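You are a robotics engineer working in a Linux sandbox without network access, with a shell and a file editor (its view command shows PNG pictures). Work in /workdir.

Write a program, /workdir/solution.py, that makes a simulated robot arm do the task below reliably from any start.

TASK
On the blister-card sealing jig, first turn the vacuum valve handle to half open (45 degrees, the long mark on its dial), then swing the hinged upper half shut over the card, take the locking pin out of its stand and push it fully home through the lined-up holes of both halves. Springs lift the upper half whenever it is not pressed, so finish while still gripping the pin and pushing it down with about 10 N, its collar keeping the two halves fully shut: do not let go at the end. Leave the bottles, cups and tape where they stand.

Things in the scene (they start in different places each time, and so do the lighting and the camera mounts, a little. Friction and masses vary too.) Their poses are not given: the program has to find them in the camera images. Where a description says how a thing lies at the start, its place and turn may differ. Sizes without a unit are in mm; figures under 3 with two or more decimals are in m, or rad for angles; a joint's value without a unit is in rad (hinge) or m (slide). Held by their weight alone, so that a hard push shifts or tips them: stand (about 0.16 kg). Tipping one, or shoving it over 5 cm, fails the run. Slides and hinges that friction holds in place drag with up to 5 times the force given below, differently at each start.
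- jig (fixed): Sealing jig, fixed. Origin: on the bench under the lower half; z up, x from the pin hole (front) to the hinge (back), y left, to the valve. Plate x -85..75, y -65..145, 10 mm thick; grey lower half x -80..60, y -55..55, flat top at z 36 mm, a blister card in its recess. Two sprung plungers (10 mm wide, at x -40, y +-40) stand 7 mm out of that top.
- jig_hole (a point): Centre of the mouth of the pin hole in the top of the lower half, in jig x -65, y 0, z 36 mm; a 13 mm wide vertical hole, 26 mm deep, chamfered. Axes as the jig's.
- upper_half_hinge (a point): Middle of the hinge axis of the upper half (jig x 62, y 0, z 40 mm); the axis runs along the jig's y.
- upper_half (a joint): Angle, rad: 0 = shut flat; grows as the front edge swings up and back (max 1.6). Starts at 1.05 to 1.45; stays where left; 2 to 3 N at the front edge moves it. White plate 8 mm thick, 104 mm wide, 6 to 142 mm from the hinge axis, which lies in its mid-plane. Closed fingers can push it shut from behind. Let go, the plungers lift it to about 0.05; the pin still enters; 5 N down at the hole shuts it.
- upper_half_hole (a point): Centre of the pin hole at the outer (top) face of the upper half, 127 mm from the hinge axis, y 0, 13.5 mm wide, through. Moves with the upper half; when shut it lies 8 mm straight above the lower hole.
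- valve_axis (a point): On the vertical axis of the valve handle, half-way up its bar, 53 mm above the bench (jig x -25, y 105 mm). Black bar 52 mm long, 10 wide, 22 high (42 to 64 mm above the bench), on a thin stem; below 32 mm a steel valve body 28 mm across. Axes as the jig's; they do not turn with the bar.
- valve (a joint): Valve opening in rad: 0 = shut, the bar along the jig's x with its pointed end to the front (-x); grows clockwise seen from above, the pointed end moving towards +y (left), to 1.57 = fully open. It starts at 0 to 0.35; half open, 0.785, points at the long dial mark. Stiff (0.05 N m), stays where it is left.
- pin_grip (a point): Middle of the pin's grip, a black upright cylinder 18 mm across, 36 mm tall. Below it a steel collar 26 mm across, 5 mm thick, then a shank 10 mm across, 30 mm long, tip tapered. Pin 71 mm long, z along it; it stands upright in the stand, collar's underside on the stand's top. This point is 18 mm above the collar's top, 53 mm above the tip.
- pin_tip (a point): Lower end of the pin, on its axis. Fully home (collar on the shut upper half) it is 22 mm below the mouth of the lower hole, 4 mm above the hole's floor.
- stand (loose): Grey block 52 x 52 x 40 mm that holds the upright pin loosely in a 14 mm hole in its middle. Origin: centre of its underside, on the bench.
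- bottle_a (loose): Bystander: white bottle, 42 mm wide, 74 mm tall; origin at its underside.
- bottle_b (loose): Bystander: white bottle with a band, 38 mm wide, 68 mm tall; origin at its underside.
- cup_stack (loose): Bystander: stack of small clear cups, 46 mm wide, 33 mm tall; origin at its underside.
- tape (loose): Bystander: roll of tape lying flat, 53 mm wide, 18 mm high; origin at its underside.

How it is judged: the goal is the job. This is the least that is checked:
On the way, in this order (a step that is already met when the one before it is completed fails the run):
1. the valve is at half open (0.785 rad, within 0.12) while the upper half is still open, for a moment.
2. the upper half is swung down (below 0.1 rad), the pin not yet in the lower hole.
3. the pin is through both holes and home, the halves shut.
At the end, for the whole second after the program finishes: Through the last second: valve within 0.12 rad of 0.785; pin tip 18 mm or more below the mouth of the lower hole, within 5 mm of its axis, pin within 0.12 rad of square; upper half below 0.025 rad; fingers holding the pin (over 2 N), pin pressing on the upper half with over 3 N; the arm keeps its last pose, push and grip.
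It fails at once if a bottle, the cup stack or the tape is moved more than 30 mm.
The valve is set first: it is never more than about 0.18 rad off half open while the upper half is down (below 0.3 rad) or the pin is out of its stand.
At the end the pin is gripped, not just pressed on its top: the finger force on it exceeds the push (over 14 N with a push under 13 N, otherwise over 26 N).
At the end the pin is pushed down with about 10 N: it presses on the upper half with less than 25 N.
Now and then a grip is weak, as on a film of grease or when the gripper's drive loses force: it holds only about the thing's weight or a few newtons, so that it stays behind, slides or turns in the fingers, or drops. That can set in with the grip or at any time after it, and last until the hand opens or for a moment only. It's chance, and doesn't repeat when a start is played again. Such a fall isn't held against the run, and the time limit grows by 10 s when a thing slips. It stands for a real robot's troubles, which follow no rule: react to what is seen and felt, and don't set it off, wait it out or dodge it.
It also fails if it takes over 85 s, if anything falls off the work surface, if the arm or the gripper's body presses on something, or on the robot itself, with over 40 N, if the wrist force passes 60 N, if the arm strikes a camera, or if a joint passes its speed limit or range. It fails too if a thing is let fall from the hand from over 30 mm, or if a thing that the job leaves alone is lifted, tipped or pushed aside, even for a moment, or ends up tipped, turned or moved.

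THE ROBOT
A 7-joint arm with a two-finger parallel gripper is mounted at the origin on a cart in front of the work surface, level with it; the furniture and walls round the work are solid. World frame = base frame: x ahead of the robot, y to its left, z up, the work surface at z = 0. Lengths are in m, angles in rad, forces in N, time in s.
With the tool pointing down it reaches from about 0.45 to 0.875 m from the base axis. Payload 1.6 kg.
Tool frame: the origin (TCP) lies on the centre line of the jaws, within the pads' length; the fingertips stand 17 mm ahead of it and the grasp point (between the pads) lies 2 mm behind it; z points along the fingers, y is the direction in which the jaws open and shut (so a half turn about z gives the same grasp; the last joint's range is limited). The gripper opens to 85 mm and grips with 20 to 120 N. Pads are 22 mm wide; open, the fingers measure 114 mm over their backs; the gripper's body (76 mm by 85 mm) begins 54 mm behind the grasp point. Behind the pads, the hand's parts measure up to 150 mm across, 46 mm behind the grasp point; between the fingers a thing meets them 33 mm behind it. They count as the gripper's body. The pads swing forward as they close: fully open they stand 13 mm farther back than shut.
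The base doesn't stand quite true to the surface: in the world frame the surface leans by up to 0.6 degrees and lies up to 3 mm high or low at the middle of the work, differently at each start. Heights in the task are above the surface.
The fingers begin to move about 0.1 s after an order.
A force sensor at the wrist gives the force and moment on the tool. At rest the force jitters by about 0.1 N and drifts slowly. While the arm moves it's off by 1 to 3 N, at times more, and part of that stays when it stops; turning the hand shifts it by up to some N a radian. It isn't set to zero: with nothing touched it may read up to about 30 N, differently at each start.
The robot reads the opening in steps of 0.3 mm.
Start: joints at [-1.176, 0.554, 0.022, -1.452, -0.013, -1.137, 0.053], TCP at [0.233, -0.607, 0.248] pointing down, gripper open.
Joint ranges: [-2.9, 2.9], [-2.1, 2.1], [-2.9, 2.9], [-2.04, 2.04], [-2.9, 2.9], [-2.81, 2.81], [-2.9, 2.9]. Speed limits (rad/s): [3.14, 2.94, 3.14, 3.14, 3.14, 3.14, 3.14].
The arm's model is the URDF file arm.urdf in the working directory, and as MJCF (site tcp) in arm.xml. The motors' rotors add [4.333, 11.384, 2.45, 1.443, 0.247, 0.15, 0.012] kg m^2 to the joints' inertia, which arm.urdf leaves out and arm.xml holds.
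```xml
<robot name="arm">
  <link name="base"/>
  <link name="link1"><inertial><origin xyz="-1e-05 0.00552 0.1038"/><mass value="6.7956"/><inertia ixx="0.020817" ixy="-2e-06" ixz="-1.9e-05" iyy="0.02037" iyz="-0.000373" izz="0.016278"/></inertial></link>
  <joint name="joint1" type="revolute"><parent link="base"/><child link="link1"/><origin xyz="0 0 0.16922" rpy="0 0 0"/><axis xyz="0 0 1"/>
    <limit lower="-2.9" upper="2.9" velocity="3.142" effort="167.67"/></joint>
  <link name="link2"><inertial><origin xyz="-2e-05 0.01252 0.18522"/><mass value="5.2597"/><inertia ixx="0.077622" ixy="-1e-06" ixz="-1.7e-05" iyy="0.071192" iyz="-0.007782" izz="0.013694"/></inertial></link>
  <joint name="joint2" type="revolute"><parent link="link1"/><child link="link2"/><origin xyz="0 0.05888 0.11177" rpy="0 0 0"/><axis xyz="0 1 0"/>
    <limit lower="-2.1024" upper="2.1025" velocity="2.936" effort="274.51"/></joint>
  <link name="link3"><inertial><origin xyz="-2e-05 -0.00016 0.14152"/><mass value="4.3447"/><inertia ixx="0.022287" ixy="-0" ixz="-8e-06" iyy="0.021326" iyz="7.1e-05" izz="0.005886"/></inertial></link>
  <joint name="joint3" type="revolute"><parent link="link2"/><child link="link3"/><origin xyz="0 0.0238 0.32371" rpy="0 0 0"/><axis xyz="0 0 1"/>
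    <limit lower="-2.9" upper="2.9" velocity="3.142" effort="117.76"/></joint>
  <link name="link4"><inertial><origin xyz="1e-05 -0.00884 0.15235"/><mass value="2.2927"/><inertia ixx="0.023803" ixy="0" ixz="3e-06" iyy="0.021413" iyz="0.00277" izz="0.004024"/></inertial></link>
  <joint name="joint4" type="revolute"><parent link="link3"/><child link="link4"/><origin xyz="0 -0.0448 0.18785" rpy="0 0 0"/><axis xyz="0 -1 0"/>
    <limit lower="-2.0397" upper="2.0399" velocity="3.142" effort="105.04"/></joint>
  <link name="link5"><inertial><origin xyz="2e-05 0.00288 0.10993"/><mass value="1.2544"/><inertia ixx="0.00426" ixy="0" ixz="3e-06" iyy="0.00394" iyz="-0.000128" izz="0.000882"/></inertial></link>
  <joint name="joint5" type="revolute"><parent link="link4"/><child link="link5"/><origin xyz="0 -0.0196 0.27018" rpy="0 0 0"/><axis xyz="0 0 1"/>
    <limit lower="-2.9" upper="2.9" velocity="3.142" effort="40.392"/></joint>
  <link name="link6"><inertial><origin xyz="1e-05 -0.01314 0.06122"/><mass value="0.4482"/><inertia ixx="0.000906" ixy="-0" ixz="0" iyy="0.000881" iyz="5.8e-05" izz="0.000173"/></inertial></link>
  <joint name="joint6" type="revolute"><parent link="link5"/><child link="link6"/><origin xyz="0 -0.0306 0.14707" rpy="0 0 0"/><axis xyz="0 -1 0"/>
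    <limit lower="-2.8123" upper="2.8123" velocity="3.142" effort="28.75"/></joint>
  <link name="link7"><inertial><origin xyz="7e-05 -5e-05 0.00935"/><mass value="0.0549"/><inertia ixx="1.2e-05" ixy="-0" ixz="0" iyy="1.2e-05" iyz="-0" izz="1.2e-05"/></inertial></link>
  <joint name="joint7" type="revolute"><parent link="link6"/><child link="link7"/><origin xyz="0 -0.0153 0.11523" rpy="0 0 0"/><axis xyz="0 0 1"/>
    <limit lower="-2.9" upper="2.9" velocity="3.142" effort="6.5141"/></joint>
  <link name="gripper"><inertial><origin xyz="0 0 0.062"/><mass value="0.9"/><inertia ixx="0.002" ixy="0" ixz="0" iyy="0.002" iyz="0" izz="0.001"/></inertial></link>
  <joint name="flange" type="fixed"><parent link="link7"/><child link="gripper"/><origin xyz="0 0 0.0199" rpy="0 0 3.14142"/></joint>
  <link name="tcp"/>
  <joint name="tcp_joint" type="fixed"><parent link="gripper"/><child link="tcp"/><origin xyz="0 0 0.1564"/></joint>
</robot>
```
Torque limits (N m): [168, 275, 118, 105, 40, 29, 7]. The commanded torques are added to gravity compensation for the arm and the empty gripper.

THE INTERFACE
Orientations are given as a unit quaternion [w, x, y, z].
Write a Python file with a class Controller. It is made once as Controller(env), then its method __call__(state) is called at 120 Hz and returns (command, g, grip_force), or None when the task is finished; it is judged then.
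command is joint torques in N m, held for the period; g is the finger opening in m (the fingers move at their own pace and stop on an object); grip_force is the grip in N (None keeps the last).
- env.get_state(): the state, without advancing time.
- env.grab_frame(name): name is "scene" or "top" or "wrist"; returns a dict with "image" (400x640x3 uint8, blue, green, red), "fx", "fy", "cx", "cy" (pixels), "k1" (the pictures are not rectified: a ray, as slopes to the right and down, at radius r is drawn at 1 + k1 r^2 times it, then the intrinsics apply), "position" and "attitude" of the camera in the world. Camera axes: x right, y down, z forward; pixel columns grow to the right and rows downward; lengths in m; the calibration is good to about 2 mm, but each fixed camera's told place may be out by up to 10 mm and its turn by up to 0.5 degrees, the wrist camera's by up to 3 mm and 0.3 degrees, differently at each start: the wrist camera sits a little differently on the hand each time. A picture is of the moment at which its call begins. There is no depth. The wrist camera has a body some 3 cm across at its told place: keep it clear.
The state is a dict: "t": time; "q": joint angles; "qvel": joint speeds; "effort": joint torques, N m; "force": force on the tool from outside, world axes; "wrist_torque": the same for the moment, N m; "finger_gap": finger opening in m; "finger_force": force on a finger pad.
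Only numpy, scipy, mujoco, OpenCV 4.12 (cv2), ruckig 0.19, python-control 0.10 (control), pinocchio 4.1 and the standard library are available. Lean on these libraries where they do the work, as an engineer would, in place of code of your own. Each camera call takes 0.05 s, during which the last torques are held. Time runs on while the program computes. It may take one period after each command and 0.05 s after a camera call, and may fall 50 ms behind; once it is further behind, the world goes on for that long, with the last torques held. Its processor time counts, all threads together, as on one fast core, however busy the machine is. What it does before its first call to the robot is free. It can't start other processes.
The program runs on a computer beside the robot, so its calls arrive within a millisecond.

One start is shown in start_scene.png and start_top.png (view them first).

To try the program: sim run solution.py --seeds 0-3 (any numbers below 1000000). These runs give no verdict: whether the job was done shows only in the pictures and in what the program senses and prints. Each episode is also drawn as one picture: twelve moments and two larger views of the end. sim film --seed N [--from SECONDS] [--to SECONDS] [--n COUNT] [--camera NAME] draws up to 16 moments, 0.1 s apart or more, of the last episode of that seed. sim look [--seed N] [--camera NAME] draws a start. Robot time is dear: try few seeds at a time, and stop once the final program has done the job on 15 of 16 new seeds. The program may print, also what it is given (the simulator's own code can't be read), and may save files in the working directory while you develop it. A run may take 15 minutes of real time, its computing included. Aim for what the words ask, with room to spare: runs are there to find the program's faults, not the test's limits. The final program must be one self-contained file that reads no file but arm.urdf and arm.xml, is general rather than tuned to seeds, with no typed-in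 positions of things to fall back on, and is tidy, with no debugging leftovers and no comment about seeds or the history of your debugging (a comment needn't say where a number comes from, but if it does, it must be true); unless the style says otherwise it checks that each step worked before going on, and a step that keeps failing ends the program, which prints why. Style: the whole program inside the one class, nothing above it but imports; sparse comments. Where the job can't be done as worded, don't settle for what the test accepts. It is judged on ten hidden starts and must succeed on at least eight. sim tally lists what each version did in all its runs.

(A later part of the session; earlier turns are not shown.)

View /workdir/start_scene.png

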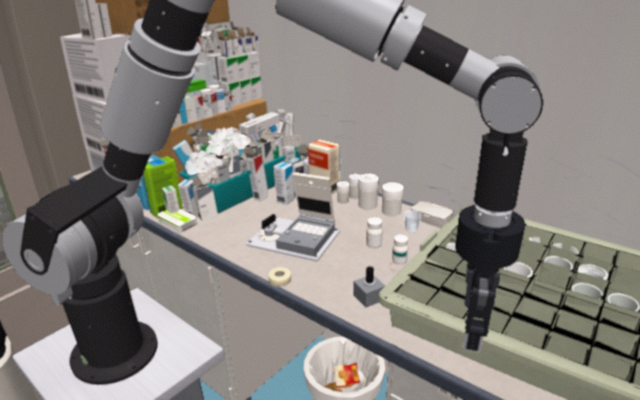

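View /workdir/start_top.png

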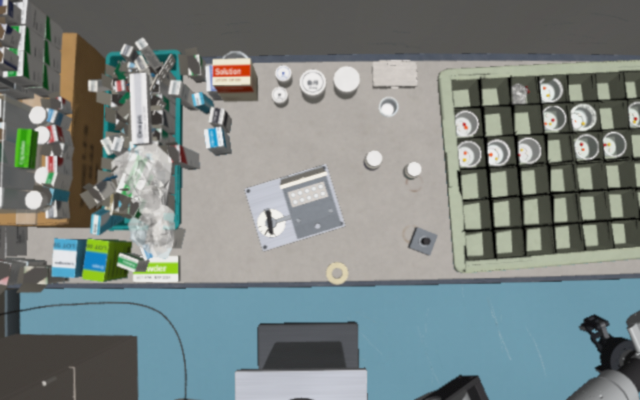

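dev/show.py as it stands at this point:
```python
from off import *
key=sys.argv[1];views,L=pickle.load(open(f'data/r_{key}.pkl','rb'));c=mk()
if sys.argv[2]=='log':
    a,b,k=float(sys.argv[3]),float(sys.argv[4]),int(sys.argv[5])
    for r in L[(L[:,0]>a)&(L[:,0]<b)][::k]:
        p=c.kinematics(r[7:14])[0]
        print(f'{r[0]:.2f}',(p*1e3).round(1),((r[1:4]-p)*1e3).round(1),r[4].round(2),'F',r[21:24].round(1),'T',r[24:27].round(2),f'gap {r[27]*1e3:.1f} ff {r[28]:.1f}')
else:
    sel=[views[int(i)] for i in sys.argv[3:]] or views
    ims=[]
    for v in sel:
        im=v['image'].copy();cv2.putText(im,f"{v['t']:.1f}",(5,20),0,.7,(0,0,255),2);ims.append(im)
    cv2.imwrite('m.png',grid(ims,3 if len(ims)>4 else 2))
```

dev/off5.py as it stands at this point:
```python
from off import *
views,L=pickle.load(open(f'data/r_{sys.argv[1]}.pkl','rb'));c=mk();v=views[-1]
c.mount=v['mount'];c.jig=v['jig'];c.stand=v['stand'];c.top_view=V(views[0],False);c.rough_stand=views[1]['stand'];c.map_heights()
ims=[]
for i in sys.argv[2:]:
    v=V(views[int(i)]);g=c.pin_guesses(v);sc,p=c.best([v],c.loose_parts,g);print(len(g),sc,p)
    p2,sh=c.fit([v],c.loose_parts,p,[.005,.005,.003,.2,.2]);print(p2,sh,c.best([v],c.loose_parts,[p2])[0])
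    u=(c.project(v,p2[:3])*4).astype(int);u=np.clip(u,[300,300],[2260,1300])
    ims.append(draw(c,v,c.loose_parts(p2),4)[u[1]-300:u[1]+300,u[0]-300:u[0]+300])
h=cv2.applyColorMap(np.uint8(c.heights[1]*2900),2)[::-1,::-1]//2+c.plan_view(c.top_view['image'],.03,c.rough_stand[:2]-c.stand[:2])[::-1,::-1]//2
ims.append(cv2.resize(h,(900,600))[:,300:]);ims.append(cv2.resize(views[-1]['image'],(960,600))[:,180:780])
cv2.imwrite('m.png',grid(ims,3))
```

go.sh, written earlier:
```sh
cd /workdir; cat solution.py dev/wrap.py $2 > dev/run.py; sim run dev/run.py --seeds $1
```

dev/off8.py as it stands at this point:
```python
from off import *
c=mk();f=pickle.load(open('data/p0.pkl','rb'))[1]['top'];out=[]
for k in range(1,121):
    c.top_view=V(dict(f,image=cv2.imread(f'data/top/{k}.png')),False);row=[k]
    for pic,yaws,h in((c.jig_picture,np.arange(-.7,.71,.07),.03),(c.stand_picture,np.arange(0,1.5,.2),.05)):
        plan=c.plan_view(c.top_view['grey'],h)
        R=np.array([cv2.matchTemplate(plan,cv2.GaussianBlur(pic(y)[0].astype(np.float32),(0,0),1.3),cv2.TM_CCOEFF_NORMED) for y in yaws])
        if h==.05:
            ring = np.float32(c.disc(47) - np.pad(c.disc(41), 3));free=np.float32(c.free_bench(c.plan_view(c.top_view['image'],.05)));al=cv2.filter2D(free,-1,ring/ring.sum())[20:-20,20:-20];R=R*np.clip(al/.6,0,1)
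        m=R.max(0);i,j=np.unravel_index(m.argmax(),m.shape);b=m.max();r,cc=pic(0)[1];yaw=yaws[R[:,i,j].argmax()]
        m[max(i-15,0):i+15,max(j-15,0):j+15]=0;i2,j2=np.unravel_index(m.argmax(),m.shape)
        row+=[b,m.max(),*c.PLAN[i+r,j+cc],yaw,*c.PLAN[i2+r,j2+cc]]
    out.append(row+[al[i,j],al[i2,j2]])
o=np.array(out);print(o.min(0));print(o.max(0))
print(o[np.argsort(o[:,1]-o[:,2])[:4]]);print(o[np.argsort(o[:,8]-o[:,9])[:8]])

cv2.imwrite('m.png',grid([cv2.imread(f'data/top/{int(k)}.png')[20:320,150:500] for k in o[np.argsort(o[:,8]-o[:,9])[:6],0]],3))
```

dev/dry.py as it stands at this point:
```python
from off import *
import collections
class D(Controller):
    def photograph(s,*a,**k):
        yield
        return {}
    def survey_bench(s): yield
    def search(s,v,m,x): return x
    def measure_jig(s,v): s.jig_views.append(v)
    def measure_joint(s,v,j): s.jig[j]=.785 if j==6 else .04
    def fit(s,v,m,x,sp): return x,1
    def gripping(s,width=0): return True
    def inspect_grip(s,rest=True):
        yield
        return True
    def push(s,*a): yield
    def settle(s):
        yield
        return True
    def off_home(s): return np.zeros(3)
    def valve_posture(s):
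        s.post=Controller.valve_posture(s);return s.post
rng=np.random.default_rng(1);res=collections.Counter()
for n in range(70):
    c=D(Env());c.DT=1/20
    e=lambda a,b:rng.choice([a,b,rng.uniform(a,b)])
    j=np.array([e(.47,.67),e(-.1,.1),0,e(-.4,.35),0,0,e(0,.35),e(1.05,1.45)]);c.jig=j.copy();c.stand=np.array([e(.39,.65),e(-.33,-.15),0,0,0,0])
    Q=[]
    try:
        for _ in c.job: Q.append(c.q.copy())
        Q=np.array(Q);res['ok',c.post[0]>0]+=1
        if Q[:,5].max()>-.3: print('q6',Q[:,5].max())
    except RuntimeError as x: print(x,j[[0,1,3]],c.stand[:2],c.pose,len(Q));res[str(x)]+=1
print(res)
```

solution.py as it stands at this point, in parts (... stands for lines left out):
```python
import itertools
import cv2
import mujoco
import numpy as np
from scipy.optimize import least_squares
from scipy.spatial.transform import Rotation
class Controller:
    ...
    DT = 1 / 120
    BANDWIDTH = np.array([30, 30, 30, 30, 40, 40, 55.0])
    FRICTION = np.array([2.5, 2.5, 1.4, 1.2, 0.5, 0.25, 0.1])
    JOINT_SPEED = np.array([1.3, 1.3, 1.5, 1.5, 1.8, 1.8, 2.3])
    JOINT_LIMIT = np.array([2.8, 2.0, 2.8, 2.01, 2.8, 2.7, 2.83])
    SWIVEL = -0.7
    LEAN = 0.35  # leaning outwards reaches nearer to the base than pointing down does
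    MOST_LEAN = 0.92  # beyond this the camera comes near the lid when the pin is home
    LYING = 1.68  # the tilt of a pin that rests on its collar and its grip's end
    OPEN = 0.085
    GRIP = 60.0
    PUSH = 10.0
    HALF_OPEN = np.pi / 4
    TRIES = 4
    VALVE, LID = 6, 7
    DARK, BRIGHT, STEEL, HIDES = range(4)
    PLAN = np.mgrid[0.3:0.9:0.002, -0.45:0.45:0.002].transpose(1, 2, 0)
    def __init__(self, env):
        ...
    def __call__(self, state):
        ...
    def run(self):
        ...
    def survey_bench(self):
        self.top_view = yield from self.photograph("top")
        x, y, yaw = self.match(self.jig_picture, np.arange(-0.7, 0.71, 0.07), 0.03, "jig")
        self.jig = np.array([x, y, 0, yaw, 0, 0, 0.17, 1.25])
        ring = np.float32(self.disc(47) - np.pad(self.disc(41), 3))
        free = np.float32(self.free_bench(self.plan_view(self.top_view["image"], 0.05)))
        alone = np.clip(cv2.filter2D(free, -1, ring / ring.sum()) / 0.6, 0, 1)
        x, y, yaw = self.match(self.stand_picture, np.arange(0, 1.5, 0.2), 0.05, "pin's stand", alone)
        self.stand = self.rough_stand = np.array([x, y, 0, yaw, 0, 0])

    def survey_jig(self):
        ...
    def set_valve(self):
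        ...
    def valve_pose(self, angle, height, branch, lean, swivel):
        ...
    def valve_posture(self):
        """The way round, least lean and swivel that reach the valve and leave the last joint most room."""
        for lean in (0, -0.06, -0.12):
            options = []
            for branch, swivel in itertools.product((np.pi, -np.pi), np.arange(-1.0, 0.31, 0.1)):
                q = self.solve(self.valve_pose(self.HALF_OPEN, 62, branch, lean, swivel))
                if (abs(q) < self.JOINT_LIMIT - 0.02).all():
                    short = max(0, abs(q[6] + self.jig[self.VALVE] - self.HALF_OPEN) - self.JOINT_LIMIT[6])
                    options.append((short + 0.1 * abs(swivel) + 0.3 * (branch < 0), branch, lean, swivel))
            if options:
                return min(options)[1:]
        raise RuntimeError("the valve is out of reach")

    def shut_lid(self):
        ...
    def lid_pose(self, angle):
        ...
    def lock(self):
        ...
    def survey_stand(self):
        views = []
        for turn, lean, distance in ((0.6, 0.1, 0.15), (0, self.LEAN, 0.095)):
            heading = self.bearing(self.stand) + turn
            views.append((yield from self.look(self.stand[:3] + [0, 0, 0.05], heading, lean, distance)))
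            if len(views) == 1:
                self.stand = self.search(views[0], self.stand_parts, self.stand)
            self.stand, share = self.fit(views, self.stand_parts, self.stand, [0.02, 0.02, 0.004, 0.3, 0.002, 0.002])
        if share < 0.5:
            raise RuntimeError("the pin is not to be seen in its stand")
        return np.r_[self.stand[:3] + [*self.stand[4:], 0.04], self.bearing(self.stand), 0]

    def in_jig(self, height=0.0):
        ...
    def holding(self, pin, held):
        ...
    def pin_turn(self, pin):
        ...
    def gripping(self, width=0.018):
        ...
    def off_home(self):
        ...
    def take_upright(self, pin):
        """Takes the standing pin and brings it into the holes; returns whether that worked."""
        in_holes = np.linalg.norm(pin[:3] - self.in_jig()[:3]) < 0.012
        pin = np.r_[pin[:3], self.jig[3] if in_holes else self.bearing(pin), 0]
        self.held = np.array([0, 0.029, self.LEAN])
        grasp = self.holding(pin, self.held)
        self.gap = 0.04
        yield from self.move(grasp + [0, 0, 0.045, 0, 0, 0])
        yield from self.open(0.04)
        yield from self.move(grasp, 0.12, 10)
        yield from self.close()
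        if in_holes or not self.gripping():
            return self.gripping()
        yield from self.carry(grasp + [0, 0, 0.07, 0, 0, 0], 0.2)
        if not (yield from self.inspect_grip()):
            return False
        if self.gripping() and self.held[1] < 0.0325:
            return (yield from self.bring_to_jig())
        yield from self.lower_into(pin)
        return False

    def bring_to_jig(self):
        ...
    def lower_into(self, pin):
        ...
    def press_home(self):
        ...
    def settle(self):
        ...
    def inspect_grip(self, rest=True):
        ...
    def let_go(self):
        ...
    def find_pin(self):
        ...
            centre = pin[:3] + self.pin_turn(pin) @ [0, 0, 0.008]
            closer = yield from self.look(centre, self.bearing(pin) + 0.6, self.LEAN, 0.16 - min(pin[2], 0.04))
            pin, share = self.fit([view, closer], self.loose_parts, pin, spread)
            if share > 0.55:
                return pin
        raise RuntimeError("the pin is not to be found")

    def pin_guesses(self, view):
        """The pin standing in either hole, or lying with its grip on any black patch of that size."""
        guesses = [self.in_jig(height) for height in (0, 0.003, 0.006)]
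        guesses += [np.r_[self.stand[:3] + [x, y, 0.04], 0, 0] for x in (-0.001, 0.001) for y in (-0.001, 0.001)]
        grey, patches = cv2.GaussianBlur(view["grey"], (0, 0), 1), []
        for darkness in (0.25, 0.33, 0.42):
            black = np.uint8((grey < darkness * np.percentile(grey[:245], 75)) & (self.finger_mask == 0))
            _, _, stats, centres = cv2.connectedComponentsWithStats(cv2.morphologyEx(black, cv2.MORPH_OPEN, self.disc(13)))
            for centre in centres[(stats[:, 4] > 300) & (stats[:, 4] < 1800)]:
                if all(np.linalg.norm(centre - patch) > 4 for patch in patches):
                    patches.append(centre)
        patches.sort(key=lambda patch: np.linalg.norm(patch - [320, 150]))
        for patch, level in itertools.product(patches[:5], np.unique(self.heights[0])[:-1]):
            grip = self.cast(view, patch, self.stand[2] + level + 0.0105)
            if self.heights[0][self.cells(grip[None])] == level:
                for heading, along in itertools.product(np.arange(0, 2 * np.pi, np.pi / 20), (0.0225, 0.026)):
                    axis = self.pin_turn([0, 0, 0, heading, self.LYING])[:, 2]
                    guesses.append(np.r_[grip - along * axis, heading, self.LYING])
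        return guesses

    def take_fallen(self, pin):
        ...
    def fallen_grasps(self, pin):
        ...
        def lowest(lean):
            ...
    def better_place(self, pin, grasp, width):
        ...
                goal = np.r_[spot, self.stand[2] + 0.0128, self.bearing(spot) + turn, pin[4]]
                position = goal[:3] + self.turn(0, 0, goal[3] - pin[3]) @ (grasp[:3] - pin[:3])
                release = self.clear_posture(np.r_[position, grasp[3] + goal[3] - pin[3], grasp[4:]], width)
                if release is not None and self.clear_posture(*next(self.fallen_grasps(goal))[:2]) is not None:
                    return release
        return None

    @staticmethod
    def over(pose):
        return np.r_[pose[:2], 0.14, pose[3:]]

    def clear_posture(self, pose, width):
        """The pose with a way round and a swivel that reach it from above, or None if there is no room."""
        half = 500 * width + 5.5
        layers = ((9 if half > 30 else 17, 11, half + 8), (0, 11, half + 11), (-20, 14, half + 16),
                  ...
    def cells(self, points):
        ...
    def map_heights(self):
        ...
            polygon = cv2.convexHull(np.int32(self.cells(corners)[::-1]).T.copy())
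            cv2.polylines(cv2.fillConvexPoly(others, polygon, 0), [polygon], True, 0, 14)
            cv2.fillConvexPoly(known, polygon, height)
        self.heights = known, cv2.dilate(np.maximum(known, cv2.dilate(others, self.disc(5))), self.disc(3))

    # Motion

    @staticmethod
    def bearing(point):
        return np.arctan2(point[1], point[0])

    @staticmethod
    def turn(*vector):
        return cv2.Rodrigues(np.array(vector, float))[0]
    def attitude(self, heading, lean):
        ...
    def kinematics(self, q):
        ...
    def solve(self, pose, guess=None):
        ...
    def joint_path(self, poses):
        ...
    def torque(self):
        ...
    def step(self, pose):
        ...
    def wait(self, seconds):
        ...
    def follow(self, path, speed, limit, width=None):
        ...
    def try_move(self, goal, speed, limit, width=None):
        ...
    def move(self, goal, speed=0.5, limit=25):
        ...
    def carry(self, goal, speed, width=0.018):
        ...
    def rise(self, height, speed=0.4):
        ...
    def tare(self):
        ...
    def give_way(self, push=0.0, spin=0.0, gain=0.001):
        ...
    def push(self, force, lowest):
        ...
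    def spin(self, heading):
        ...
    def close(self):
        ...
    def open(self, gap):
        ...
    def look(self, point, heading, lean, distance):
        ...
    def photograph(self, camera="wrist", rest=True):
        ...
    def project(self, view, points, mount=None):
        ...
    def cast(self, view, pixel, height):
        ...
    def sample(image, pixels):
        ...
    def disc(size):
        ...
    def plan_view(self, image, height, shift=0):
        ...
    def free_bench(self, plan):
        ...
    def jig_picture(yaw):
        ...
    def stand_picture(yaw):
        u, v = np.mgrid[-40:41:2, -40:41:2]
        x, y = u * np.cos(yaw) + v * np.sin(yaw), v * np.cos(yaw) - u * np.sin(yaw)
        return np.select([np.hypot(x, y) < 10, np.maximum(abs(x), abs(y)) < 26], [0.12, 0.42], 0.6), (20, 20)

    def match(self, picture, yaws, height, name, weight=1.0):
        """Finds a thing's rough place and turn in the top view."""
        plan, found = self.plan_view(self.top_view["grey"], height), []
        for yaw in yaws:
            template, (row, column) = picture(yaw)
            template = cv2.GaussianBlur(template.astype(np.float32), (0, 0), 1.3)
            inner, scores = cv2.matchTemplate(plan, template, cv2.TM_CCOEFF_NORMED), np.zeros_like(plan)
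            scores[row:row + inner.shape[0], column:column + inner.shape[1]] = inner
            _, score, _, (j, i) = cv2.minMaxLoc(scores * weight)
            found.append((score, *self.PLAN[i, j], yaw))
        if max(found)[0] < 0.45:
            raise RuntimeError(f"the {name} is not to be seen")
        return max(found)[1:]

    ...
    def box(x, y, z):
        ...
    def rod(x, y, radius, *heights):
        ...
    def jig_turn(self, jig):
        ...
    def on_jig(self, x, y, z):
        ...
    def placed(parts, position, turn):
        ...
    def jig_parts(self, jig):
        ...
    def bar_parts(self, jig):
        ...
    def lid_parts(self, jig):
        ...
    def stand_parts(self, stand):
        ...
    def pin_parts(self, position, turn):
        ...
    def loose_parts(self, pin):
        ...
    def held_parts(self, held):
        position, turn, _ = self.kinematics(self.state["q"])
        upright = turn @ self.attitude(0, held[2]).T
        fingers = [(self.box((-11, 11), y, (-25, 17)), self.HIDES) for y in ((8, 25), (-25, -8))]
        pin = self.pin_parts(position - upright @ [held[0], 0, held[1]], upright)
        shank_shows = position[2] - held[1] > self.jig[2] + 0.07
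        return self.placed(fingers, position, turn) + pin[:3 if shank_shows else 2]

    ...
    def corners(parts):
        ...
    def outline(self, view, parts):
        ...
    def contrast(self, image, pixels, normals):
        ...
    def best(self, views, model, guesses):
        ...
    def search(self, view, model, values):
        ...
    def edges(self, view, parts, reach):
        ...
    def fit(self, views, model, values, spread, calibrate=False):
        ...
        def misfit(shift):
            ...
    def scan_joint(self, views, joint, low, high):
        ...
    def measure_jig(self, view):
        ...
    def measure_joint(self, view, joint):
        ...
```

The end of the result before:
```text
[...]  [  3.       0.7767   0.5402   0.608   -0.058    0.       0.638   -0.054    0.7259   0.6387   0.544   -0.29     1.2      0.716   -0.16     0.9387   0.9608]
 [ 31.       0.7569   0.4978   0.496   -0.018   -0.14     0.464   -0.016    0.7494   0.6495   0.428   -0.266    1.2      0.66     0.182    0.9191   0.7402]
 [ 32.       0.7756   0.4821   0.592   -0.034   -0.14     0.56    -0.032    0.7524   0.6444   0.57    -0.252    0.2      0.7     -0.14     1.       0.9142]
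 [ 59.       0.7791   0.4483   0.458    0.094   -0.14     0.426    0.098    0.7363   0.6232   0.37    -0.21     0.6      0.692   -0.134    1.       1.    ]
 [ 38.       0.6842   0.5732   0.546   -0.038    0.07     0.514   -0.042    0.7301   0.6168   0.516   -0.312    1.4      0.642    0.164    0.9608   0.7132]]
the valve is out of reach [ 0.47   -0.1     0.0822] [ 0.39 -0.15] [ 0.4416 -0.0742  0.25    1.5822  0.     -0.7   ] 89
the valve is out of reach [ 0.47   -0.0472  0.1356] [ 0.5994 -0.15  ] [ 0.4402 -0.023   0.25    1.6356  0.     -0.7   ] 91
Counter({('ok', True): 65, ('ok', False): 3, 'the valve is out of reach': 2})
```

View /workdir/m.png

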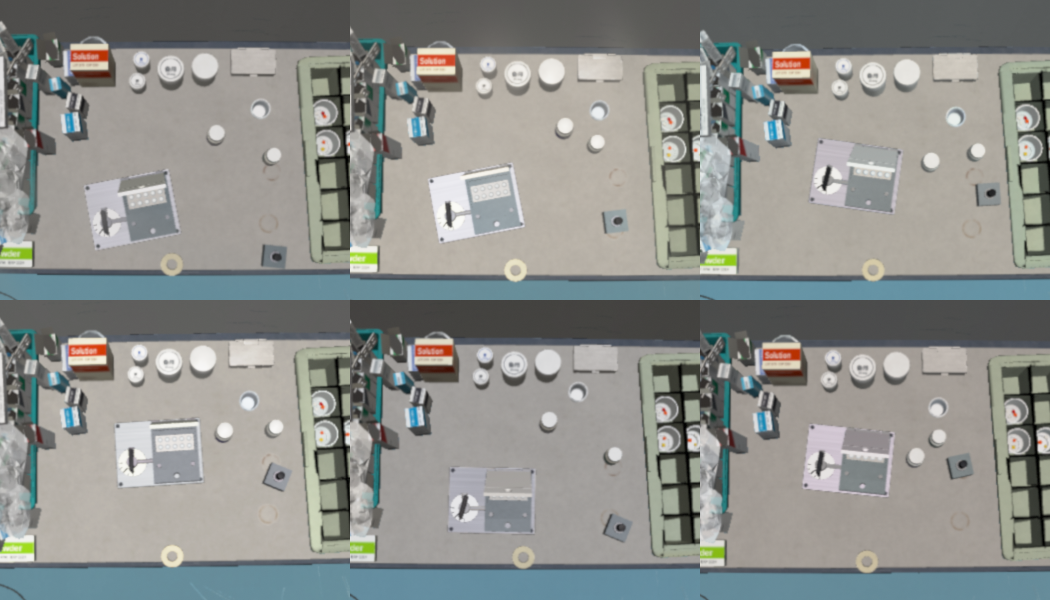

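```bash
cd /workdir; python - <<'E'
s=open('solution.py').read()
def rep(a,b,n=1):
    global s
    assert s.count(a)>=1,a
    s=s.replace(a,b)
rep("for lean in (0, -0.06, -0.12):","for lean in (0, -0.06, -0.12, -0.18):")
rep("np.arange(-1.0, 0.31, 0.1)","np.arange(-1.1, 0.31, 0.05)")
a=s.index("        ring = np.float32(self.disc(47)");b=s.index("        self.stand = self.rough_stand")
s=s[:a]+'''        x, y, yaw = self.match(self.stand_picture, np.arange(0, 1.5, 0.2), 0.04, "pin's stand", self.lone_black_spots())
'''+s[b:]
rep("np.mgrid[-40:41:2, -40:41:2]","np.mgrid[-34:35:2, -34:35:2]")
rep("[0.12, 0.42], 0.6), (20, 20)","[0.25, 0.42], 0.6), (17, 17)")
rep('''    @staticmethod
    def jig_picture(yaw):''','''    def lone_black_spots(self):
        """How far each place, from 0 to 1, is black at the height of the pin's grip and has free bench round it."""
        free = self.free_bench(self.plan_view(self.top_view["image"], 0.03))
        ring = np.float32(self.disc(47) - np.pad(self.disc(41), 3))
        grey = cv2.GaussianBlur(self.plan_view(self.top_view["grey"], 0.065), (0, 0), 1.5)
        black = (0.65 - cv2.erode(grey, self.disc(3)) / np.median(grey[free])) / 0.25
        return np.clip(black, 0, 1) * np.clip(cv2.filter2D(np.float32(free), -1, ring / ring.sum()) / 0.75, 0, 1)

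    @staticmethod
    def jig_picture(yaw):''')
open('solution.py','w').write(s)
o=open('dev/off8.py').read()
a=o.index("        if h==.05");b=o.index("        m=R.max(0)")
o=o[:a]+"        if h==.04: al=c.lone_black_spots()[17:-17,17:-17];R=R*al\n"+o[b:]
o=o.replace(",.05)):",",.04)):")
open('dev/off8.py','w').write(o)
E
python dev/off8.py;  python dev/dry.py
```

```text
[ 1.      0.6356  0.3713  0.446  -0.102  -0.42    0.422  -0.104   0.4847  0.3055  0.344  -0.316   0.      0.458  -0.284   0.6232  0.5075]
[120.       0.8618   0.5813   0.642    0.11     0.28     0.652    0.128    0.9414   0.616    0.81     0.124    1.4      0.82     0.288    1.       0.9864]
[[ 96.       0.6914   0.5813   0.504    0.068   -0.14     0.472    0.07     0.7973   0.5206   0.426   -0.182    0.6      0.804    0.106    1.       0.7843]
 [ 38.       0.6842   0.5732   0.546   -0.038    0.07     0.514   -0.042    0.6381   0.5156   0.514   -0.31     1.4      0.78     0.098    1.       0.7843]
 [ 81.       0.6739   0.5602   0.49    -0.04     0.       0.568   -0.01     0.8502   0.5236   0.432   -0.266    1.       0.802    0.104    1.       0.7876]
 [117.       0.6662   0.5226   0.6     -0.056   -0.21     0.63    -0.054    0.6862   0.4282   0.514   -0.29     1.4      0.802    0.088    1.       0.7508]]
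[[ 54.       0.8618   0.4344   0.568   -0.032    0.       0.536   -0.034    0.5165   0.5145   0.786    0.11     0.4      0.484   -0.284    0.7974   0.6607]
 [100.       0.7896   0.4203   0.552    0.07    -0.35     0.52     0.078    0.5114   0.4959   0.792    0.124    0.4      0.514   -0.184    0.7881   0.6177]
 [ 95.       0.7764   0.4605   0.538    0.074   -0.14     0.506    0.076    0.5195   0.4984   0.808    0.11     0.4      0.458   -0.216    0.8072   0.6891]
 [ 98.       0.6867   0.3777   0.538    0.058   -0.21     0.568    0.058    0.5546   0.5157   0.422   -0.234    1.       0.77     0.104    0.7076   0.7941]
 [ 13.       0.7074   0.5059   0.578    0.06    -0.21     0.546    0.066    0.5567   0.5146   0.45    -0.188    1.       0.812    0.104    0.6466   0.7876]
 [ 41.       0.7957   0.5302   0.498    0.024    0.14     0.528    0.028    0.5709   0.5153   0.442   -0.26     0.2      0.774    0.106    0.9047   0.7941]
 [ 31.       0.7569   0.4978   0.496   -0.018   -0.14     0.464   -0.016    0.6981   0.616    0.426   -0.266    1.2      0.658    0.184    1.       0.9864]
 [ 26.       0.7596   0.4521   0.454    0.054    0.07     0.422    0.05     0.5887   0.5033   0.426   -0.174    1.2      0.786    0.112    0.6232   0.7843]]
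q6 -0.23650559370622065
q6 -0.2473787951368127
Counter({('ok', True): 67, ('ok', False): 3})
```

```bash
cd /workdir; python - <<'E'
s=open('solution.py').read()
a=s.index("    def lone_black_spots");b=s.index("    @staticmethod\n    def jig_picture")
s=s[:a]+'''    def lone_dark_spots(self):
        """How far each place, from 0 to 1, is a dark patch of the stand's size with free bench round it."""
        plan = self.plan_view(self.top_view["image"], 0.04)
        free, ring = self.free_bench(plan), np.float32(self.disc(47) - np.pad(self.disc(41), 3))
        grey = cv2.blur(plan.mean(axis=2), (19, 19))
        dark = (0.97 - grey / np.median(grey[free])) / 0.12
        lone = (cv2.filter2D(np.float32(free), -1, ring / ring.sum()) - 0.5) / 0.3
        return np.clip(dark, 0, 1) * np.clip(lone, 0, 1)

'''+s[b:]
s=s.replace("lone_black_spots","lone_dark_spots").replace("[0.25, 0.42], 0.6)","[0.15, 0.42], 0.6)")
open('solution.py','w').write(s)
E
sed -i 's/lone_black/lone_dark/' dev/off8.py; python dev/off8.py
```

```text
[ 1.      0.6356  0.3713  0.446  -0.102  -0.42    0.422  -0.104   0.5701  0.2078  0.344  -0.318   0.      0.334  -0.408   0.9722  0.4879]
[120.       0.8618   0.5813   0.642    0.11     0.28     0.652    0.128    0.9529   0.5811   0.598   -0.132    1.4      0.754    0.3      1.       1.    ]
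[[ 96.       0.6914   0.5813   0.504    0.068   -0.14     0.472    0.07     0.8547   0.5092   0.426   -0.184    0.4      0.358    0.252    1.       1.    ]
 [ 38.       0.6842   0.5732   0.546   -0.038    0.07     0.514   -0.042    0.6401   0.4798   0.516   -0.312    1.4      0.754   -0.054    1.       0.8578]
 [ 81.       0.6739   0.5602   0.49    -0.04     0.       0.568   -0.01     0.8486   0.4955   0.432   -0.268    1.       0.666    0.176    1.       0.8497]
 [117.       0.6662   0.5226   0.6     -0.056   -0.21     0.63    -0.054    0.6993   0.5069   0.516   -0.292    1.4      0.336   -0.168    1.       1.    ]]
[[ 18.       0.7164   0.5048   0.612   -0.046   -0.28     0.58    -0.04     0.6405   0.5239   0.598   -0.306    0.2      0.334    0.004    1.       1.    ]
 [102.       0.7459   0.5375   0.586   -0.028   -0.21     0.616   -0.028    0.6471   0.5295   0.58    -0.3      0.4      0.342   -0.026    1.       1.    ]
 [ 24.       0.7376   0.5038   0.608   -0.054   -0.07     0.638   -0.052    0.7045   0.5811   0.564   -0.294    1.       0.344   -0.084    1.       1.    ]
 [ 31.       0.7569   0.4978   0.496   -0.018   -0.14     0.464   -0.016    0.685    0.5463   0.426   -0.266    1.2      0.338   -0.096    1.       1.    ]
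 [ 41.       0.7957   0.5302   0.498    0.024    0.14     0.528    0.028    0.6369   0.4924   0.442   -0.262    0.2      0.636    0.18     1.       0.8088]
 [  3.       0.7767   0.5402   0.608   -0.058    0.       0.638   -0.054    0.6604   0.512    0.544   -0.292    1.2      0.342    0.002    1.       1.    ]
 [115.       0.8234   0.4527   0.488    0.01     0.14     0.456    0.004    0.6744   0.525    0.362   -0.282    1.4      0.334    0.238    1.       1.    ]
 [ 79.       0.7963   0.484    0.482    0.064   -0.35     0.45     0.074    0.5701   0.4166   0.344   -0.184    1.4      0.638    0.19     1.       0.7761]]
```

```bash
cd /workdir; sed -i 's/return np.clip(dark, 0, 1) \* np.clip(lone, 0, 1)/return np.clip(dark, 0, 1) * np.clip(lone, 0, 1) * ~free/; s/if max(found)\[0\] < 0.45/if max(found)[0] < 0.4/' solution.py; python dev/off8.py | tail -8 | cut -c1-140; sed -i 's/e(.39,.65),e(-.33,-.15)/e(.365,.66),e(-.33,-.13)/' dev/dry.py; python dev/dry.py
cat > dev/multi.py <<'E'


Logged = Controller
class Controller(Logged):
    """Fault injection: loosens the fingers at lift-off, above the hole, and while pressing."""
    stage=0; until=0
    def __call__(s, st):
        out=Logged.__call__(s, st)
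        if out is None: return None
        if s.held is not None and s.gripping() and st['t']>s.until+1:
            near=np.linalg.norm(s.pose[:2]-s.in_jig()[:2])<.004
            if [s.pose[2]>s.stand[2]+.072, near and s.pose[2]<.125, near and s.force[2]-s.zero[2]>11, False][s.stage]:
                s.until=st['t']+(.7,.4,.5)[s.stage]; s.stage+=1; s.say('INJECT',s.stage)
        if st['t']<s.until and s.gap==0: return out[0],.0205,out[2]
        return out
E
bash dev/go.sh 79 dev/multi.py
```

```text
[[ 31.       0.7569   0.4978   0.496   -0.018   -0.14     0.464   -0.016    0.685    0.5456   0.426   -0.266    1.2      0.662    0.188    1
 [ 41.       0.7957   0.5302   0.498    0.024    0.14     0.528    0.028    0.6369   0.4924   0.442   -0.262    0.2      0.636    0.18     1
 [ 18.       0.7164   0.5048   0.612   -0.046   -0.28     0.58    -0.04     0.6405   0.4874   0.598   -0.306    0.2      0.654    0.168    1
 [ 79.       0.7963   0.484    0.482    0.064   -0.35     0.45     0.074    0.5701   0.4166   0.344   -0.184    1.4      0.638    0.19     1
 [ 38.       0.6842   0.5732   0.546   -0.038    0.07     0.514   -0.042    0.6401   0.4798   0.516   -0.312    1.4      0.754   -0.054    1
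 [102.       0.7459   0.5375   0.586   -0.028   -0.21     0.616   -0.028    0.6471   0.4855   0.58    -0.3      0.4      0.658    0.164    1
 [ 25.       0.7027   0.5339   0.598   -0.038   -0.21     0.628   -0.036    0.7084   0.5169   0.51    -0.268    0.4      0.668    0.19     1
 [  3.       0.7767   0.5402   0.608   -0.058    0.       0.638   -0.054    0.6604   0.4679   0.544   -0.292    1.2      0.662    0.174    1
a move is out of the arm's reach [ 0.47 -0.1  -0.4 ] [ 0.365 -0.13 ] [ 0.4382 -0.0757  0.1588 -0.4     0.35   -0.7   ] 529
a move is out of the arm's reach [0.47 0.1  0.35] [ 0.365 -0.13 ] [ 0.4302  0.0961  0.1588  0.35    0.35   -0.7   ] 557
a move is out of the arm's reach [0.47 0.1  0.35] [ 0.365 -0.13 ] [ 0.4302  0.0961  0.1588  0.35    0.35   -0.7   ] 551
a move is out of the arm's reach [0.67 0.1  0.35] [ 0.365 -0.13 ] [ 0.6302  0.0961  0.1588  0.35    0.35   -0.7   ] 560
a move is out of the arm's reach [ 0.485  0.008 -0.4  ] [ 0.365 -0.13 ] [ 0.4532  0.0323  0.1588 -0.4     0.35   -0.7   ] 524
a move is out of the arm's reach [ 0.67 -0.1  -0.4 ] [ 0.365 -0.13 ] [ 0.6382 -0.0757  0.1588 -0.4     0.35   -0.7   ] 527
a move is out of the arm's reach [ 0.47    0.0652 -0.4   ] [ 0.365 -0.13 ] [ 0.4382  0.0895  0.1588 -0.4     0.35   -0.7   ] 534
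a move is out of the arm's reach [ 0.67  0.1  -0.4 ] [ 0.3658 -0.13  ] [ 0.6382  0.1243  0.1588 -0.4     0.35   -0.7   ] 542
a move is out of the arm's reach [ 0.47   -0.1     0.0822] [ 0.365 -0.13 ] [ 0.4306 -0.0932  0.1588  0.0822  0.35   -0.7   ] 528
q6 -0.2473787951368127
a move is out of the arm's reach [ 0.67 -0.1  -0.4 ] [ 0.365 -0.13 ] [ 0.6382 -0.0757  0.1588 -0.4     0.35   -0.7   ] 527
Counter({('ok', True): 57, "a move is out of the arm's reach": 10, ('ok', False): 3})
seed 79: ran (35.73 s, 1.0 s of it while the program computed)
  peaks (forces smoothed over 0.04 s; joint_speed as a share of its limit): {'wrist_N': 16.95, 'joint_speed': 0.7}
  printed:
    key 4848_84
    5.7 posture [3.1416 0.     0.    ]
    7.5 fit 4 [ 0.5213  0.0438 -0.0013 -0.2794 -0.0023 -0.0051  0.0473  1.3438] 0.96 [-0.0002 -0.0013 -0.0019  0.0043  0.0036 -0.0019]
    13.7 fit 1 [0.7803 1.3438] 0.93 
    22.3 fit 1 [0.7803 0.0339] 1.0 
    23.7 fit 1 [ 0.3906 -0.2117 -0.0003  1.4192 -0.0002  0.0001] 0.86 
    24.4 fit 2 [ 0.3906 -0.2118 -0.0003  1.4206 -0.0003  0.0003] 0.84 
    26.8 INJECT 1
    27.2 fit 1 [-0.0003  0.0301  0.3521] 0.13 
    27.2 best held_parts 162 0.6 [0.    0.057 0.35 ]
    27.2 fit 1 [0.0026 0.0616 0.3091] 0.71 
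    29.7 best loose_parts 167 0.33 [ 0.4165 -0.216   0.053   5.4978  1.68  ]
    29.7 fit 1 [ 0.4185 -0.2165  0.0532  5.5331  1.6953] 0.5 
    30.8 best loose_parts 167 0.37 [ 0.3749 -0.2224  0.053   3.7699  1.68  ]
    30.8 fit 1 [ 0.3714 -0.2231  0.0547  3.73    1.7005] 0.49 
    31.8 best loose_parts 87 0.21 [ 0.4098 -0.1777  0.013   2.042   1.68  ]
    31.8 fit 1 [ 0.409  -0.1735  0.0126  2.0172  1.7018] 0.33 
    32.8 best loose_parts 7 0.16 [ 0.4586  0.0618  0.0423 -0.2794  0.    ]
    32.8 fit 1 [ 0.4519  0.061   0.044  -0.2794  0.    ] 0.19 
    34.2 best loose_parts 167 0.41 [ 0.3765 -0.1624  0.013   2.1991  1.68  ]
    34.2 fit 1 [ 0.3763 -0.1637  0.0134  2.1908  1.649 ] 0.59 
    Stopped at 34.2 s: the pin is not to be found
    WEAK 26.8583 27.5583 0.0
    34.2 end z 177.6 dxy [ -76.5716 -299.5149] F [ 0.2691 -0.2024  0.0889] gap 0.08511999999999999 ff 0.0
seed 79 drawn, picture: /workdir/pics/film_12_79.png
1 run
```

```bash
cd /workdir; python dev/show.py 4848_84 log 26.3 29.2 10; python dev/show.py 4848_84 im 9 10 11 12 13 14
```

View /workdir/m.png

```text
26.31 [ 390.3 -211.6   68.8] [ 0.1  0.1 -0.1] -0.5 F [ 1.6 -4.9  5. ] T [0.32 0.05 0.08] gap 16.8 ff 30.3
26.39 [ 390.3 -211.6   68.9] [0.1 0.1 0.1] -0.5 F [ 1.5 -5.  -0.8] T [ 0.16 -0.18  0.08] gap 16.2 ff 58.4
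26.48 [ 390.3 -211.6   68.9] [0.1 0.1 0.2] -0.5 F [ 1.2 -5.1 -2.7] T [ 0.09 -0.22  0.08] gap 16.2 ff 58.4
26.56 [ 390.3 -211.6   68.9] [0.  0.1 0.1] -0.5 F [ 0.5 -5.3 -5. ] T [ 0.01 -0.27  0.11] gap 16.2 ff 58.4
26.64 [ 390.3 -211.6   69. ] [0.  0.1 0.1] -0.5 F [ 0.8 -5.2 -5.7] T [ 0.01 -0.3   0.11] gap 16.2 ff 58.5
26.73 [ 390.6 -211.6   70.1] [-0.3  0.2  0.5] -0.5 F [ 0.8 -5.4 -7.4] T [ 0.02 -0.36  0.08] gap 16.2 ff 58.5
26.81 [ 390.1 -211.7   76.6] [0.3 0.2 1.1] -0.5 F [ 0.3 -5.7 -7.3] T [-0.01 -0.31  0.11] gap 16.2 ff 58.5
26.89 [ 390.1 -211.6   88.3] [0.2 0.1 1.1] -0.5 F [ 0.8 -5.5 -3.8] T [ 0.07 -0.29  0.1 ] gap 19.9 ff 0.0
26.98 [ 390.1 -211.6   95.3] [0.3 0.2 0.6] -0.5 F [ 1.1 -5.2 -4.3] T [ 0.04 -0.28  0.1 ] gap 20.4 ff 0.0
27.06 [ 390.1 -211.6   95.9] [0.2 0.1 0.3] -0.5 F [ 1.1 -5.4 -5.3] T [ 0.04 -0.34  0.1 ] gap 20.4 ff 0.0
27.14 [ 390.2 -211.5   96.1] [0.1 0.1 0.1] -0.5 F [ 0.6 -5.2 -5.4] T [ 0.05 -0.3   0.1 ] gap 20.4 ff 0.0
27.38 [ 390.3 -211.5   96.1] [0.1 0.  0.1] -0.5 F [ 0.4 -5.2 -5.3] T [ 0.04 -0.28  0.12] gap 20.4 ff 0.0
27.46 [ 390.3 -211.5   96.2] [0. 0. 0.] -0.5 F [ 0.4 -5.2 -5.3] T [ 0.05 -0.3   0.1 ] gap 20.4 ff 0.0
27.54 [ 390.3 -211.5   96.2] [0. 0. 0.] -0.5 F [ 0.7 -5.3 -5.6] T [ 0.04 -0.29  0.1 ] gap 20.4 ff 0.0
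27.62 [ 390.7 -211.5   97.5] [-0.2 -0.1 -0.2] -0.5 F [ 0.5 -5.5 -6.4] T [ 0.04 -0.32  0.1 ] gap 12.0 ff 60.9
27.71 [ 390.3 -212.   100.9] [ 0.6  0.2 -1.4] -0.5 F [ -4.  -10.6  22.5] T [0.11 1.59 0.45] gap 6.4 ff 9.9
27.79 [ 390.4 -212.2  100.4] [ 0.3  0.4 -0.7] -0.5 F [-0.1 -7.2 -2.5] T [-0.14 -0.    0.21] gap 0.0 ff 1.1
27.88 [ 391.1 -211.9   99.8] [-0.3  0.1 -0.3] -0.5 F [ 0.4 -6.  -4. ] T [-0.03 -0.13  0.15] gap -0.0 ff 0.6
27.96 [ 391.  -211.8   99.4] [-0.3 -0.  -0.1] -0.5 F [ 0.1 -6.  -3.9] T [-0.06 -0.11  0.16] gap -0.0 ff 0.7
28.04 [ 390.9 -211.8   99.4] [-0.2 -0.  -0.1] -0.5 F [ 0.  -6.  -3.7] T [-0.06 -0.12  0.15] gap -0.0 ff 0.6
28.12 [ 390.8 -211.8   99.4] [-0.1 -0.1 -0.1] -0.5 F [-0.5 -6.4 -2. ] T [-0.04  0.06  0.19] gap 9.5 ff 1.1
28.21 [ 390.8 -211.8   99.3] [-0.  -0.1 -0.1] -0.5 F [ 0.  -6.2 -3. ] T [-0.06 -0.05  0.18] gap 22.1 ff 0.9
28.29 [ 390.9 -211.7   99.3] [-0.1 -0.1 -0. ] -0.5 F [ 0.2 -6.  -3.4] T [-0.01 -0.09  0.16] gap 31.6 ff 0.8
28.38 [ 390.9 -211.7   99.2] [-0.1 -0.1  0.1] -0.5 F [ 0.2 -6.  -3.8] T [-0.05 -0.1   0.17] gap 31.9 ff 0.7
28.46 [ 391.  -211.7  101.4] [-0.3 -0.2  1.2] -0.5 F [ 0.2 -5.  -6.5] T [-0.06 -0.27  0.12] gap 31.9 ff 0.2
28.54 [ 390.7 -211.7  110. ] [ 0.1 -0.1  1.6] -0.5 F [ 0.7 -4.6 -5.7] T [ 0.03 -0.26  0.11] gap 31.9 ff 0.0
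28.62 [ 390.8 -211.8  122.1] [ 0.  -0.1  1.6] -0.5 F [ 0.1 -4.6 -5.8] T [ 0.05 -0.27  0.1 ] gap 31.9 ff 0.0
28.71 [ 390.8 -211.8  133. ] [-0.  -0.1  1.2] -0.5 F [ 0.2 -5.8 -4.6] T [ 0.06 -0.27  0.1 ] gap 31.9 ff 0.0
28.79 [ 390.7 -211.8  138.8] [ 0.1 -0.   0.6] -0.5 F [ 0.5 -5.1 -5. ] T [ 0.06 -0.28  0.11] gap 31.9 ff 0.0
28.88 [ 390.6 -211.8  139.7] [ 0.1 -0.1  0.3] -0.5 F [ 0.8 -5.1 -5.5] T [ 0.06 -0.29  0.09] gap 31.9 ff 0.0
28.96 [ 391.1 -212.   142. ] [ 0.3 -0.1  0.6] -0.5 F [ 0.2 -5.3 -6.2] T [ 0.04 -0.3   0.11] gap 31.9 ff 0.0
29.04 [ 393.3 -213.1  151.3] [ 0.2 -0.2  1.1] -0.5 F [ 0.9 -5.1 -6. ] T [ 0.05 -0.29  0.1 ] gap 41.4 ff 0.0
29.12 [ 397.1 -215.1  167.5] [ 0.1 -0.3  1.8] -0.5 F [ 0.2 -5.7 -4.6] T [ 0.06 -0.27  0.11] gap 53.8 ff 0.0
```

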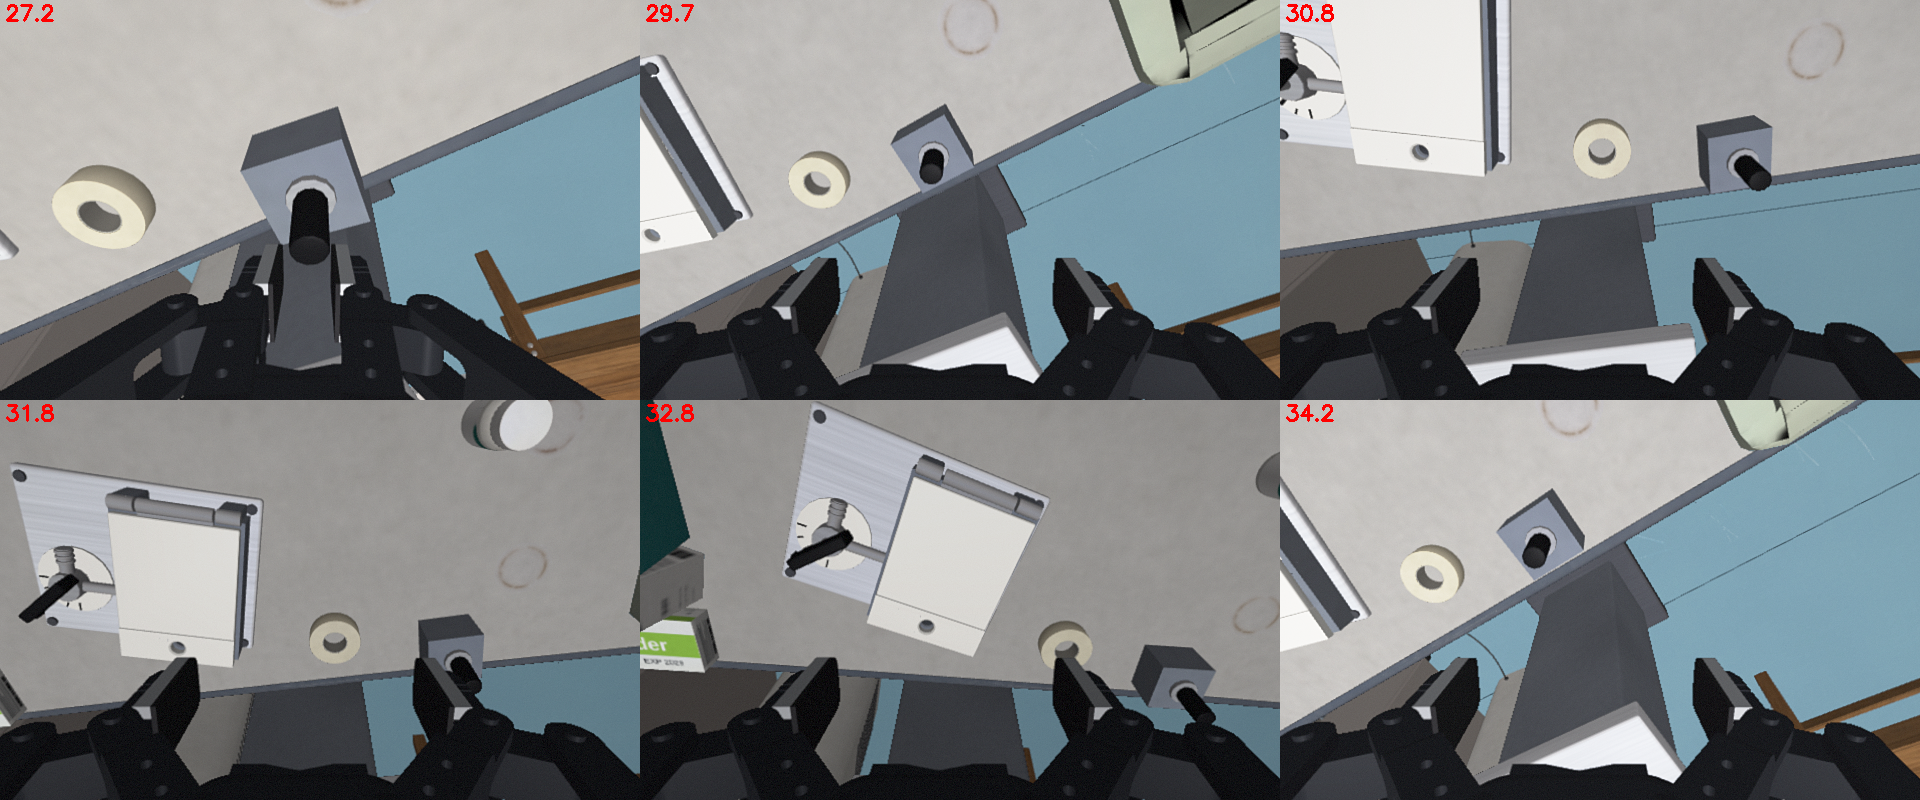

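```bash
cd /workdir; python - <<'E'
s=open('solution.py').read()
def rep(a,b,n=1):
    global s
    assert s.count(a)>=1,a
    s=s.replace(a,b)
rep('''        yield from self.carry(grasp + [0, 0, 0.07, 0, 0, 0], 0.2)
        if not (yield from self.inspect_grip()):
            return False
        if self.gripping() and self.held[1] < 0.0325:
            return (yield from self.bring_to_jig())
        yield from self.lower_into(pin)
        return False
''','''        # A short lift first shows whether the pin comes along, while it is still safe in its stand.
        for height in (0.01, 0.07):
            lifted = yield from self.carry(grasp + [0, 0, height, 0, 0, 0], 0.2)
            if not (yield from self.inspect_grip()):
                return False
            if not lifted or not self.gripping() or self.held[1] > 0.0325:
                if self.pose[2] - self.held[1] > pin[2] + 0.012:
                    yield from self.lower_into(pin)
                return False
        return (yield from self.bring_to_jig())
''')
rep("((0.6, 0.1, 0.15), (0, self.LEAN, 0.095))","((0.6, 0.25, 0.15), (0, self.LEAN, 0.095))")
a=s.index("    def pin_guesses");b=s.index("        grey, patches =")
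s=s[:a]+'''    def pin_guesses(self, view):
        """The pin in the jig's holes, or standing or lying with its grip on any black patch of that size."""
        guesses = [self.in_jig(height) for height in (0, 0.003, 0.006)]
'''+s[b:]
rep('''            grip = self.cast(view, patch, self.stand[2] + level + 0.0105)
''','''            grip = self.cast(view, patch, self.stand[2] + level + 0.0225)
            if level > 0.03 and self.heights[0][self.cells(grip[None])] == level:
                guesses += [np.r_[grip + shift, 0, 0] for shift in 0.001 * self.box((-1.5, 0, 1.5), (-1.5, 0, 1.5), (-22.5,))]
            grip = self.cast(view, patch, self.stand[2] + level + 0.0105)
''')
rep('''        shank_shows = position[2] - held[1] > self.jig[2] + 0.07''','''        shank_shows = position[2] - held[1] > self.jig[2] + 0.065''')
open('solution.py','w').write(s)
E
python dev/off5.py 4848_84 10 11 12 14; python dev/dry.py | tail -3; bash dev/go.sh 79 dev/multi.py
```

```text
172 0.5965594 [ 0.4021 -0.2008  0.0397  0.      0.    ]
q6 -0.23650559370622065
q6 -0.2473787951368127
Counter({('ok', True): 67, ('ok', False): 3})
seed 79: ran (52.72 s, 0.88 s of it while the program computed)
  peaks (forces smoothed over 0.04 s; joint_speed as a share of its limit): {'wrist_N': 17.57, 'joint_speed': 0.7}
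  printed:
    key 4848_83
    5.8 posture [3.1416 0.     0.    ]
    7.7 fit 4 [ 0.5214  0.0438 -0.0013 -0.2792 -0.0025 -0.0052  0.0459  1.3438] 0.95 [-0.0002 -0.0012 -0.0019  0.0046  0.0036 -0.0021]
    13.8 fit 1 [0.7793 1.3438] 0.93 
    22.5 fit 1 [0.7793 0.0342] 1.0 
    23.8 fit 1 [ 0.3906 -0.2117 -0.0002  1.4194 -0.0002 -0.    ] 0.87 
    24.5 fit 2 [ 0.3907 -0.2118 -0.0001  1.4208 -0.0003  0.0002] 0.84 
    26.9 INJECT 1
    27.3 fit 1 [0.0007 0.0286 0.3308] 0.36 
    27.3 best held_parts 162 0.49 [0.0127 0.0411 0.65  ]
    27.3 fit 1 [0.0177 0.046  0.5474] 0.74 
    29.0 best loose_parts 172 0.55 [ 0.3888 -0.212   0.0399  0.      0.    ]
    29.0 fit 1 [ 0.3883 -0.2117  0.0365  0.      0.    ] 0.93 
    29.0 best loose_parts 1 0.59 [ 0.3883 -0.2117  0.0365  0.      0.    ]
    29.9 fit 2 [ 0.3893 -0.2126  0.0391  0.      0.    ] 0.96 
    32.7 fit 1 [0.0021 0.03   0.2606] 0.75 
    33.5 fit 1 [0.0026 0.0304 0.271 ] 0.67 
    34.9 fit 1 [0.0005 0.0288 0.3695] 0.92 
    35.2 INJECT 2
    36.4 off home [-0.1118  0.0897 30.6857]
    38.9 best loose_parts 252 0.69 [ 0.4586  0.0618  0.0423 -0.2792  0.    ]
    38.9 fit 1 [ 0.4586  0.0615  0.0415 -0.2792  0.    ] 1.0 
    38.9 best loose_parts 1 0.7 [ 0.4586  0.0615  0.0415 -0.2792  0.    ]
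    39.8 fit 2 [ 0.4593  0.0614  0.0433 -0.2792  0.    ] 1.0 
    42.3 INJECT 3
    43.3 fit 1 [0.0025 0.0377 0.2009] 0.47 
    43.3 best held_parts 18 0.72 [0.    0.023 0.35 ]
    43.3 fit 1 [0.0001 0.0226 0.3465] 1.0 
    45.0 best loose_parts 252 0.7 [ 0.4586  0.0618  0.0423 -0.2792  0.    ]
    45.0 fit 1 [ 0.4583  0.0619  0.0416 -0.2792  0.    ] 1.0 
    45.0 best loose_parts 1 0.7 [ 0.4583  0.0619  0.0416 -0.2792  0.    ]
    45.9 fit 2 [ 0.459   0.0618  0.0437 -0.2792  0.    ] 1.0 
    48.8 fit 1 [0.0001 0.0282 0.3457] 1.0 
    48.8 off home [ 0.1496 -0.0264  0.4147]
    WEAK 26.975 42.875 0.0
    51.4 end z 28.8 dxy [0.3748 0.0677] F [-0.8165 -0.5719  9.4682] gap 0.016239999999999997 ff 59.8
seed 79 drawn, picture: /workdir/pics/film_13_79.png
1 run
Traceback (most recent call last):
  File "/workdir/dev/off5.py", line 7, in <module>
    p2,sh=c.fit([v],c.loose_parts,p,[.005,.005,.003,.2,.2]);print(p2,sh,c.best([v],c.loose_parts,[p2])[0])
          ~~~~~^^^^^^^^^^^^^^^^^^^^^^^^^^^^^^^^^^^^^^^^^^^^
  File "/workdir/solution.py", line 834, in fit
    shift = least_squares(misfit, shift, method="lm", ftol=1e-4, xtol=1e-4).x
            ~~~~~~~~~~~~~^^^^^^^^^^^^^^^^^^^^^^^^^^^^^^^^^^^^^^^^^^^^^^^^^^
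  File "/workdir/solution.py", line 828, in misfit
    gaps = np.concatenate([((self.project(view, weights @ corners, trial[count:]) - targets) * normals).sum(1)
                                                ~~~~~~~~^~~~~~~~~
ValueError: matmul: Input operand 1 has a mismatch in its core dimension 0, with gufunc signature (n?,k),(k,m?)->(n?,m?) (size 140 is different from 80)
```

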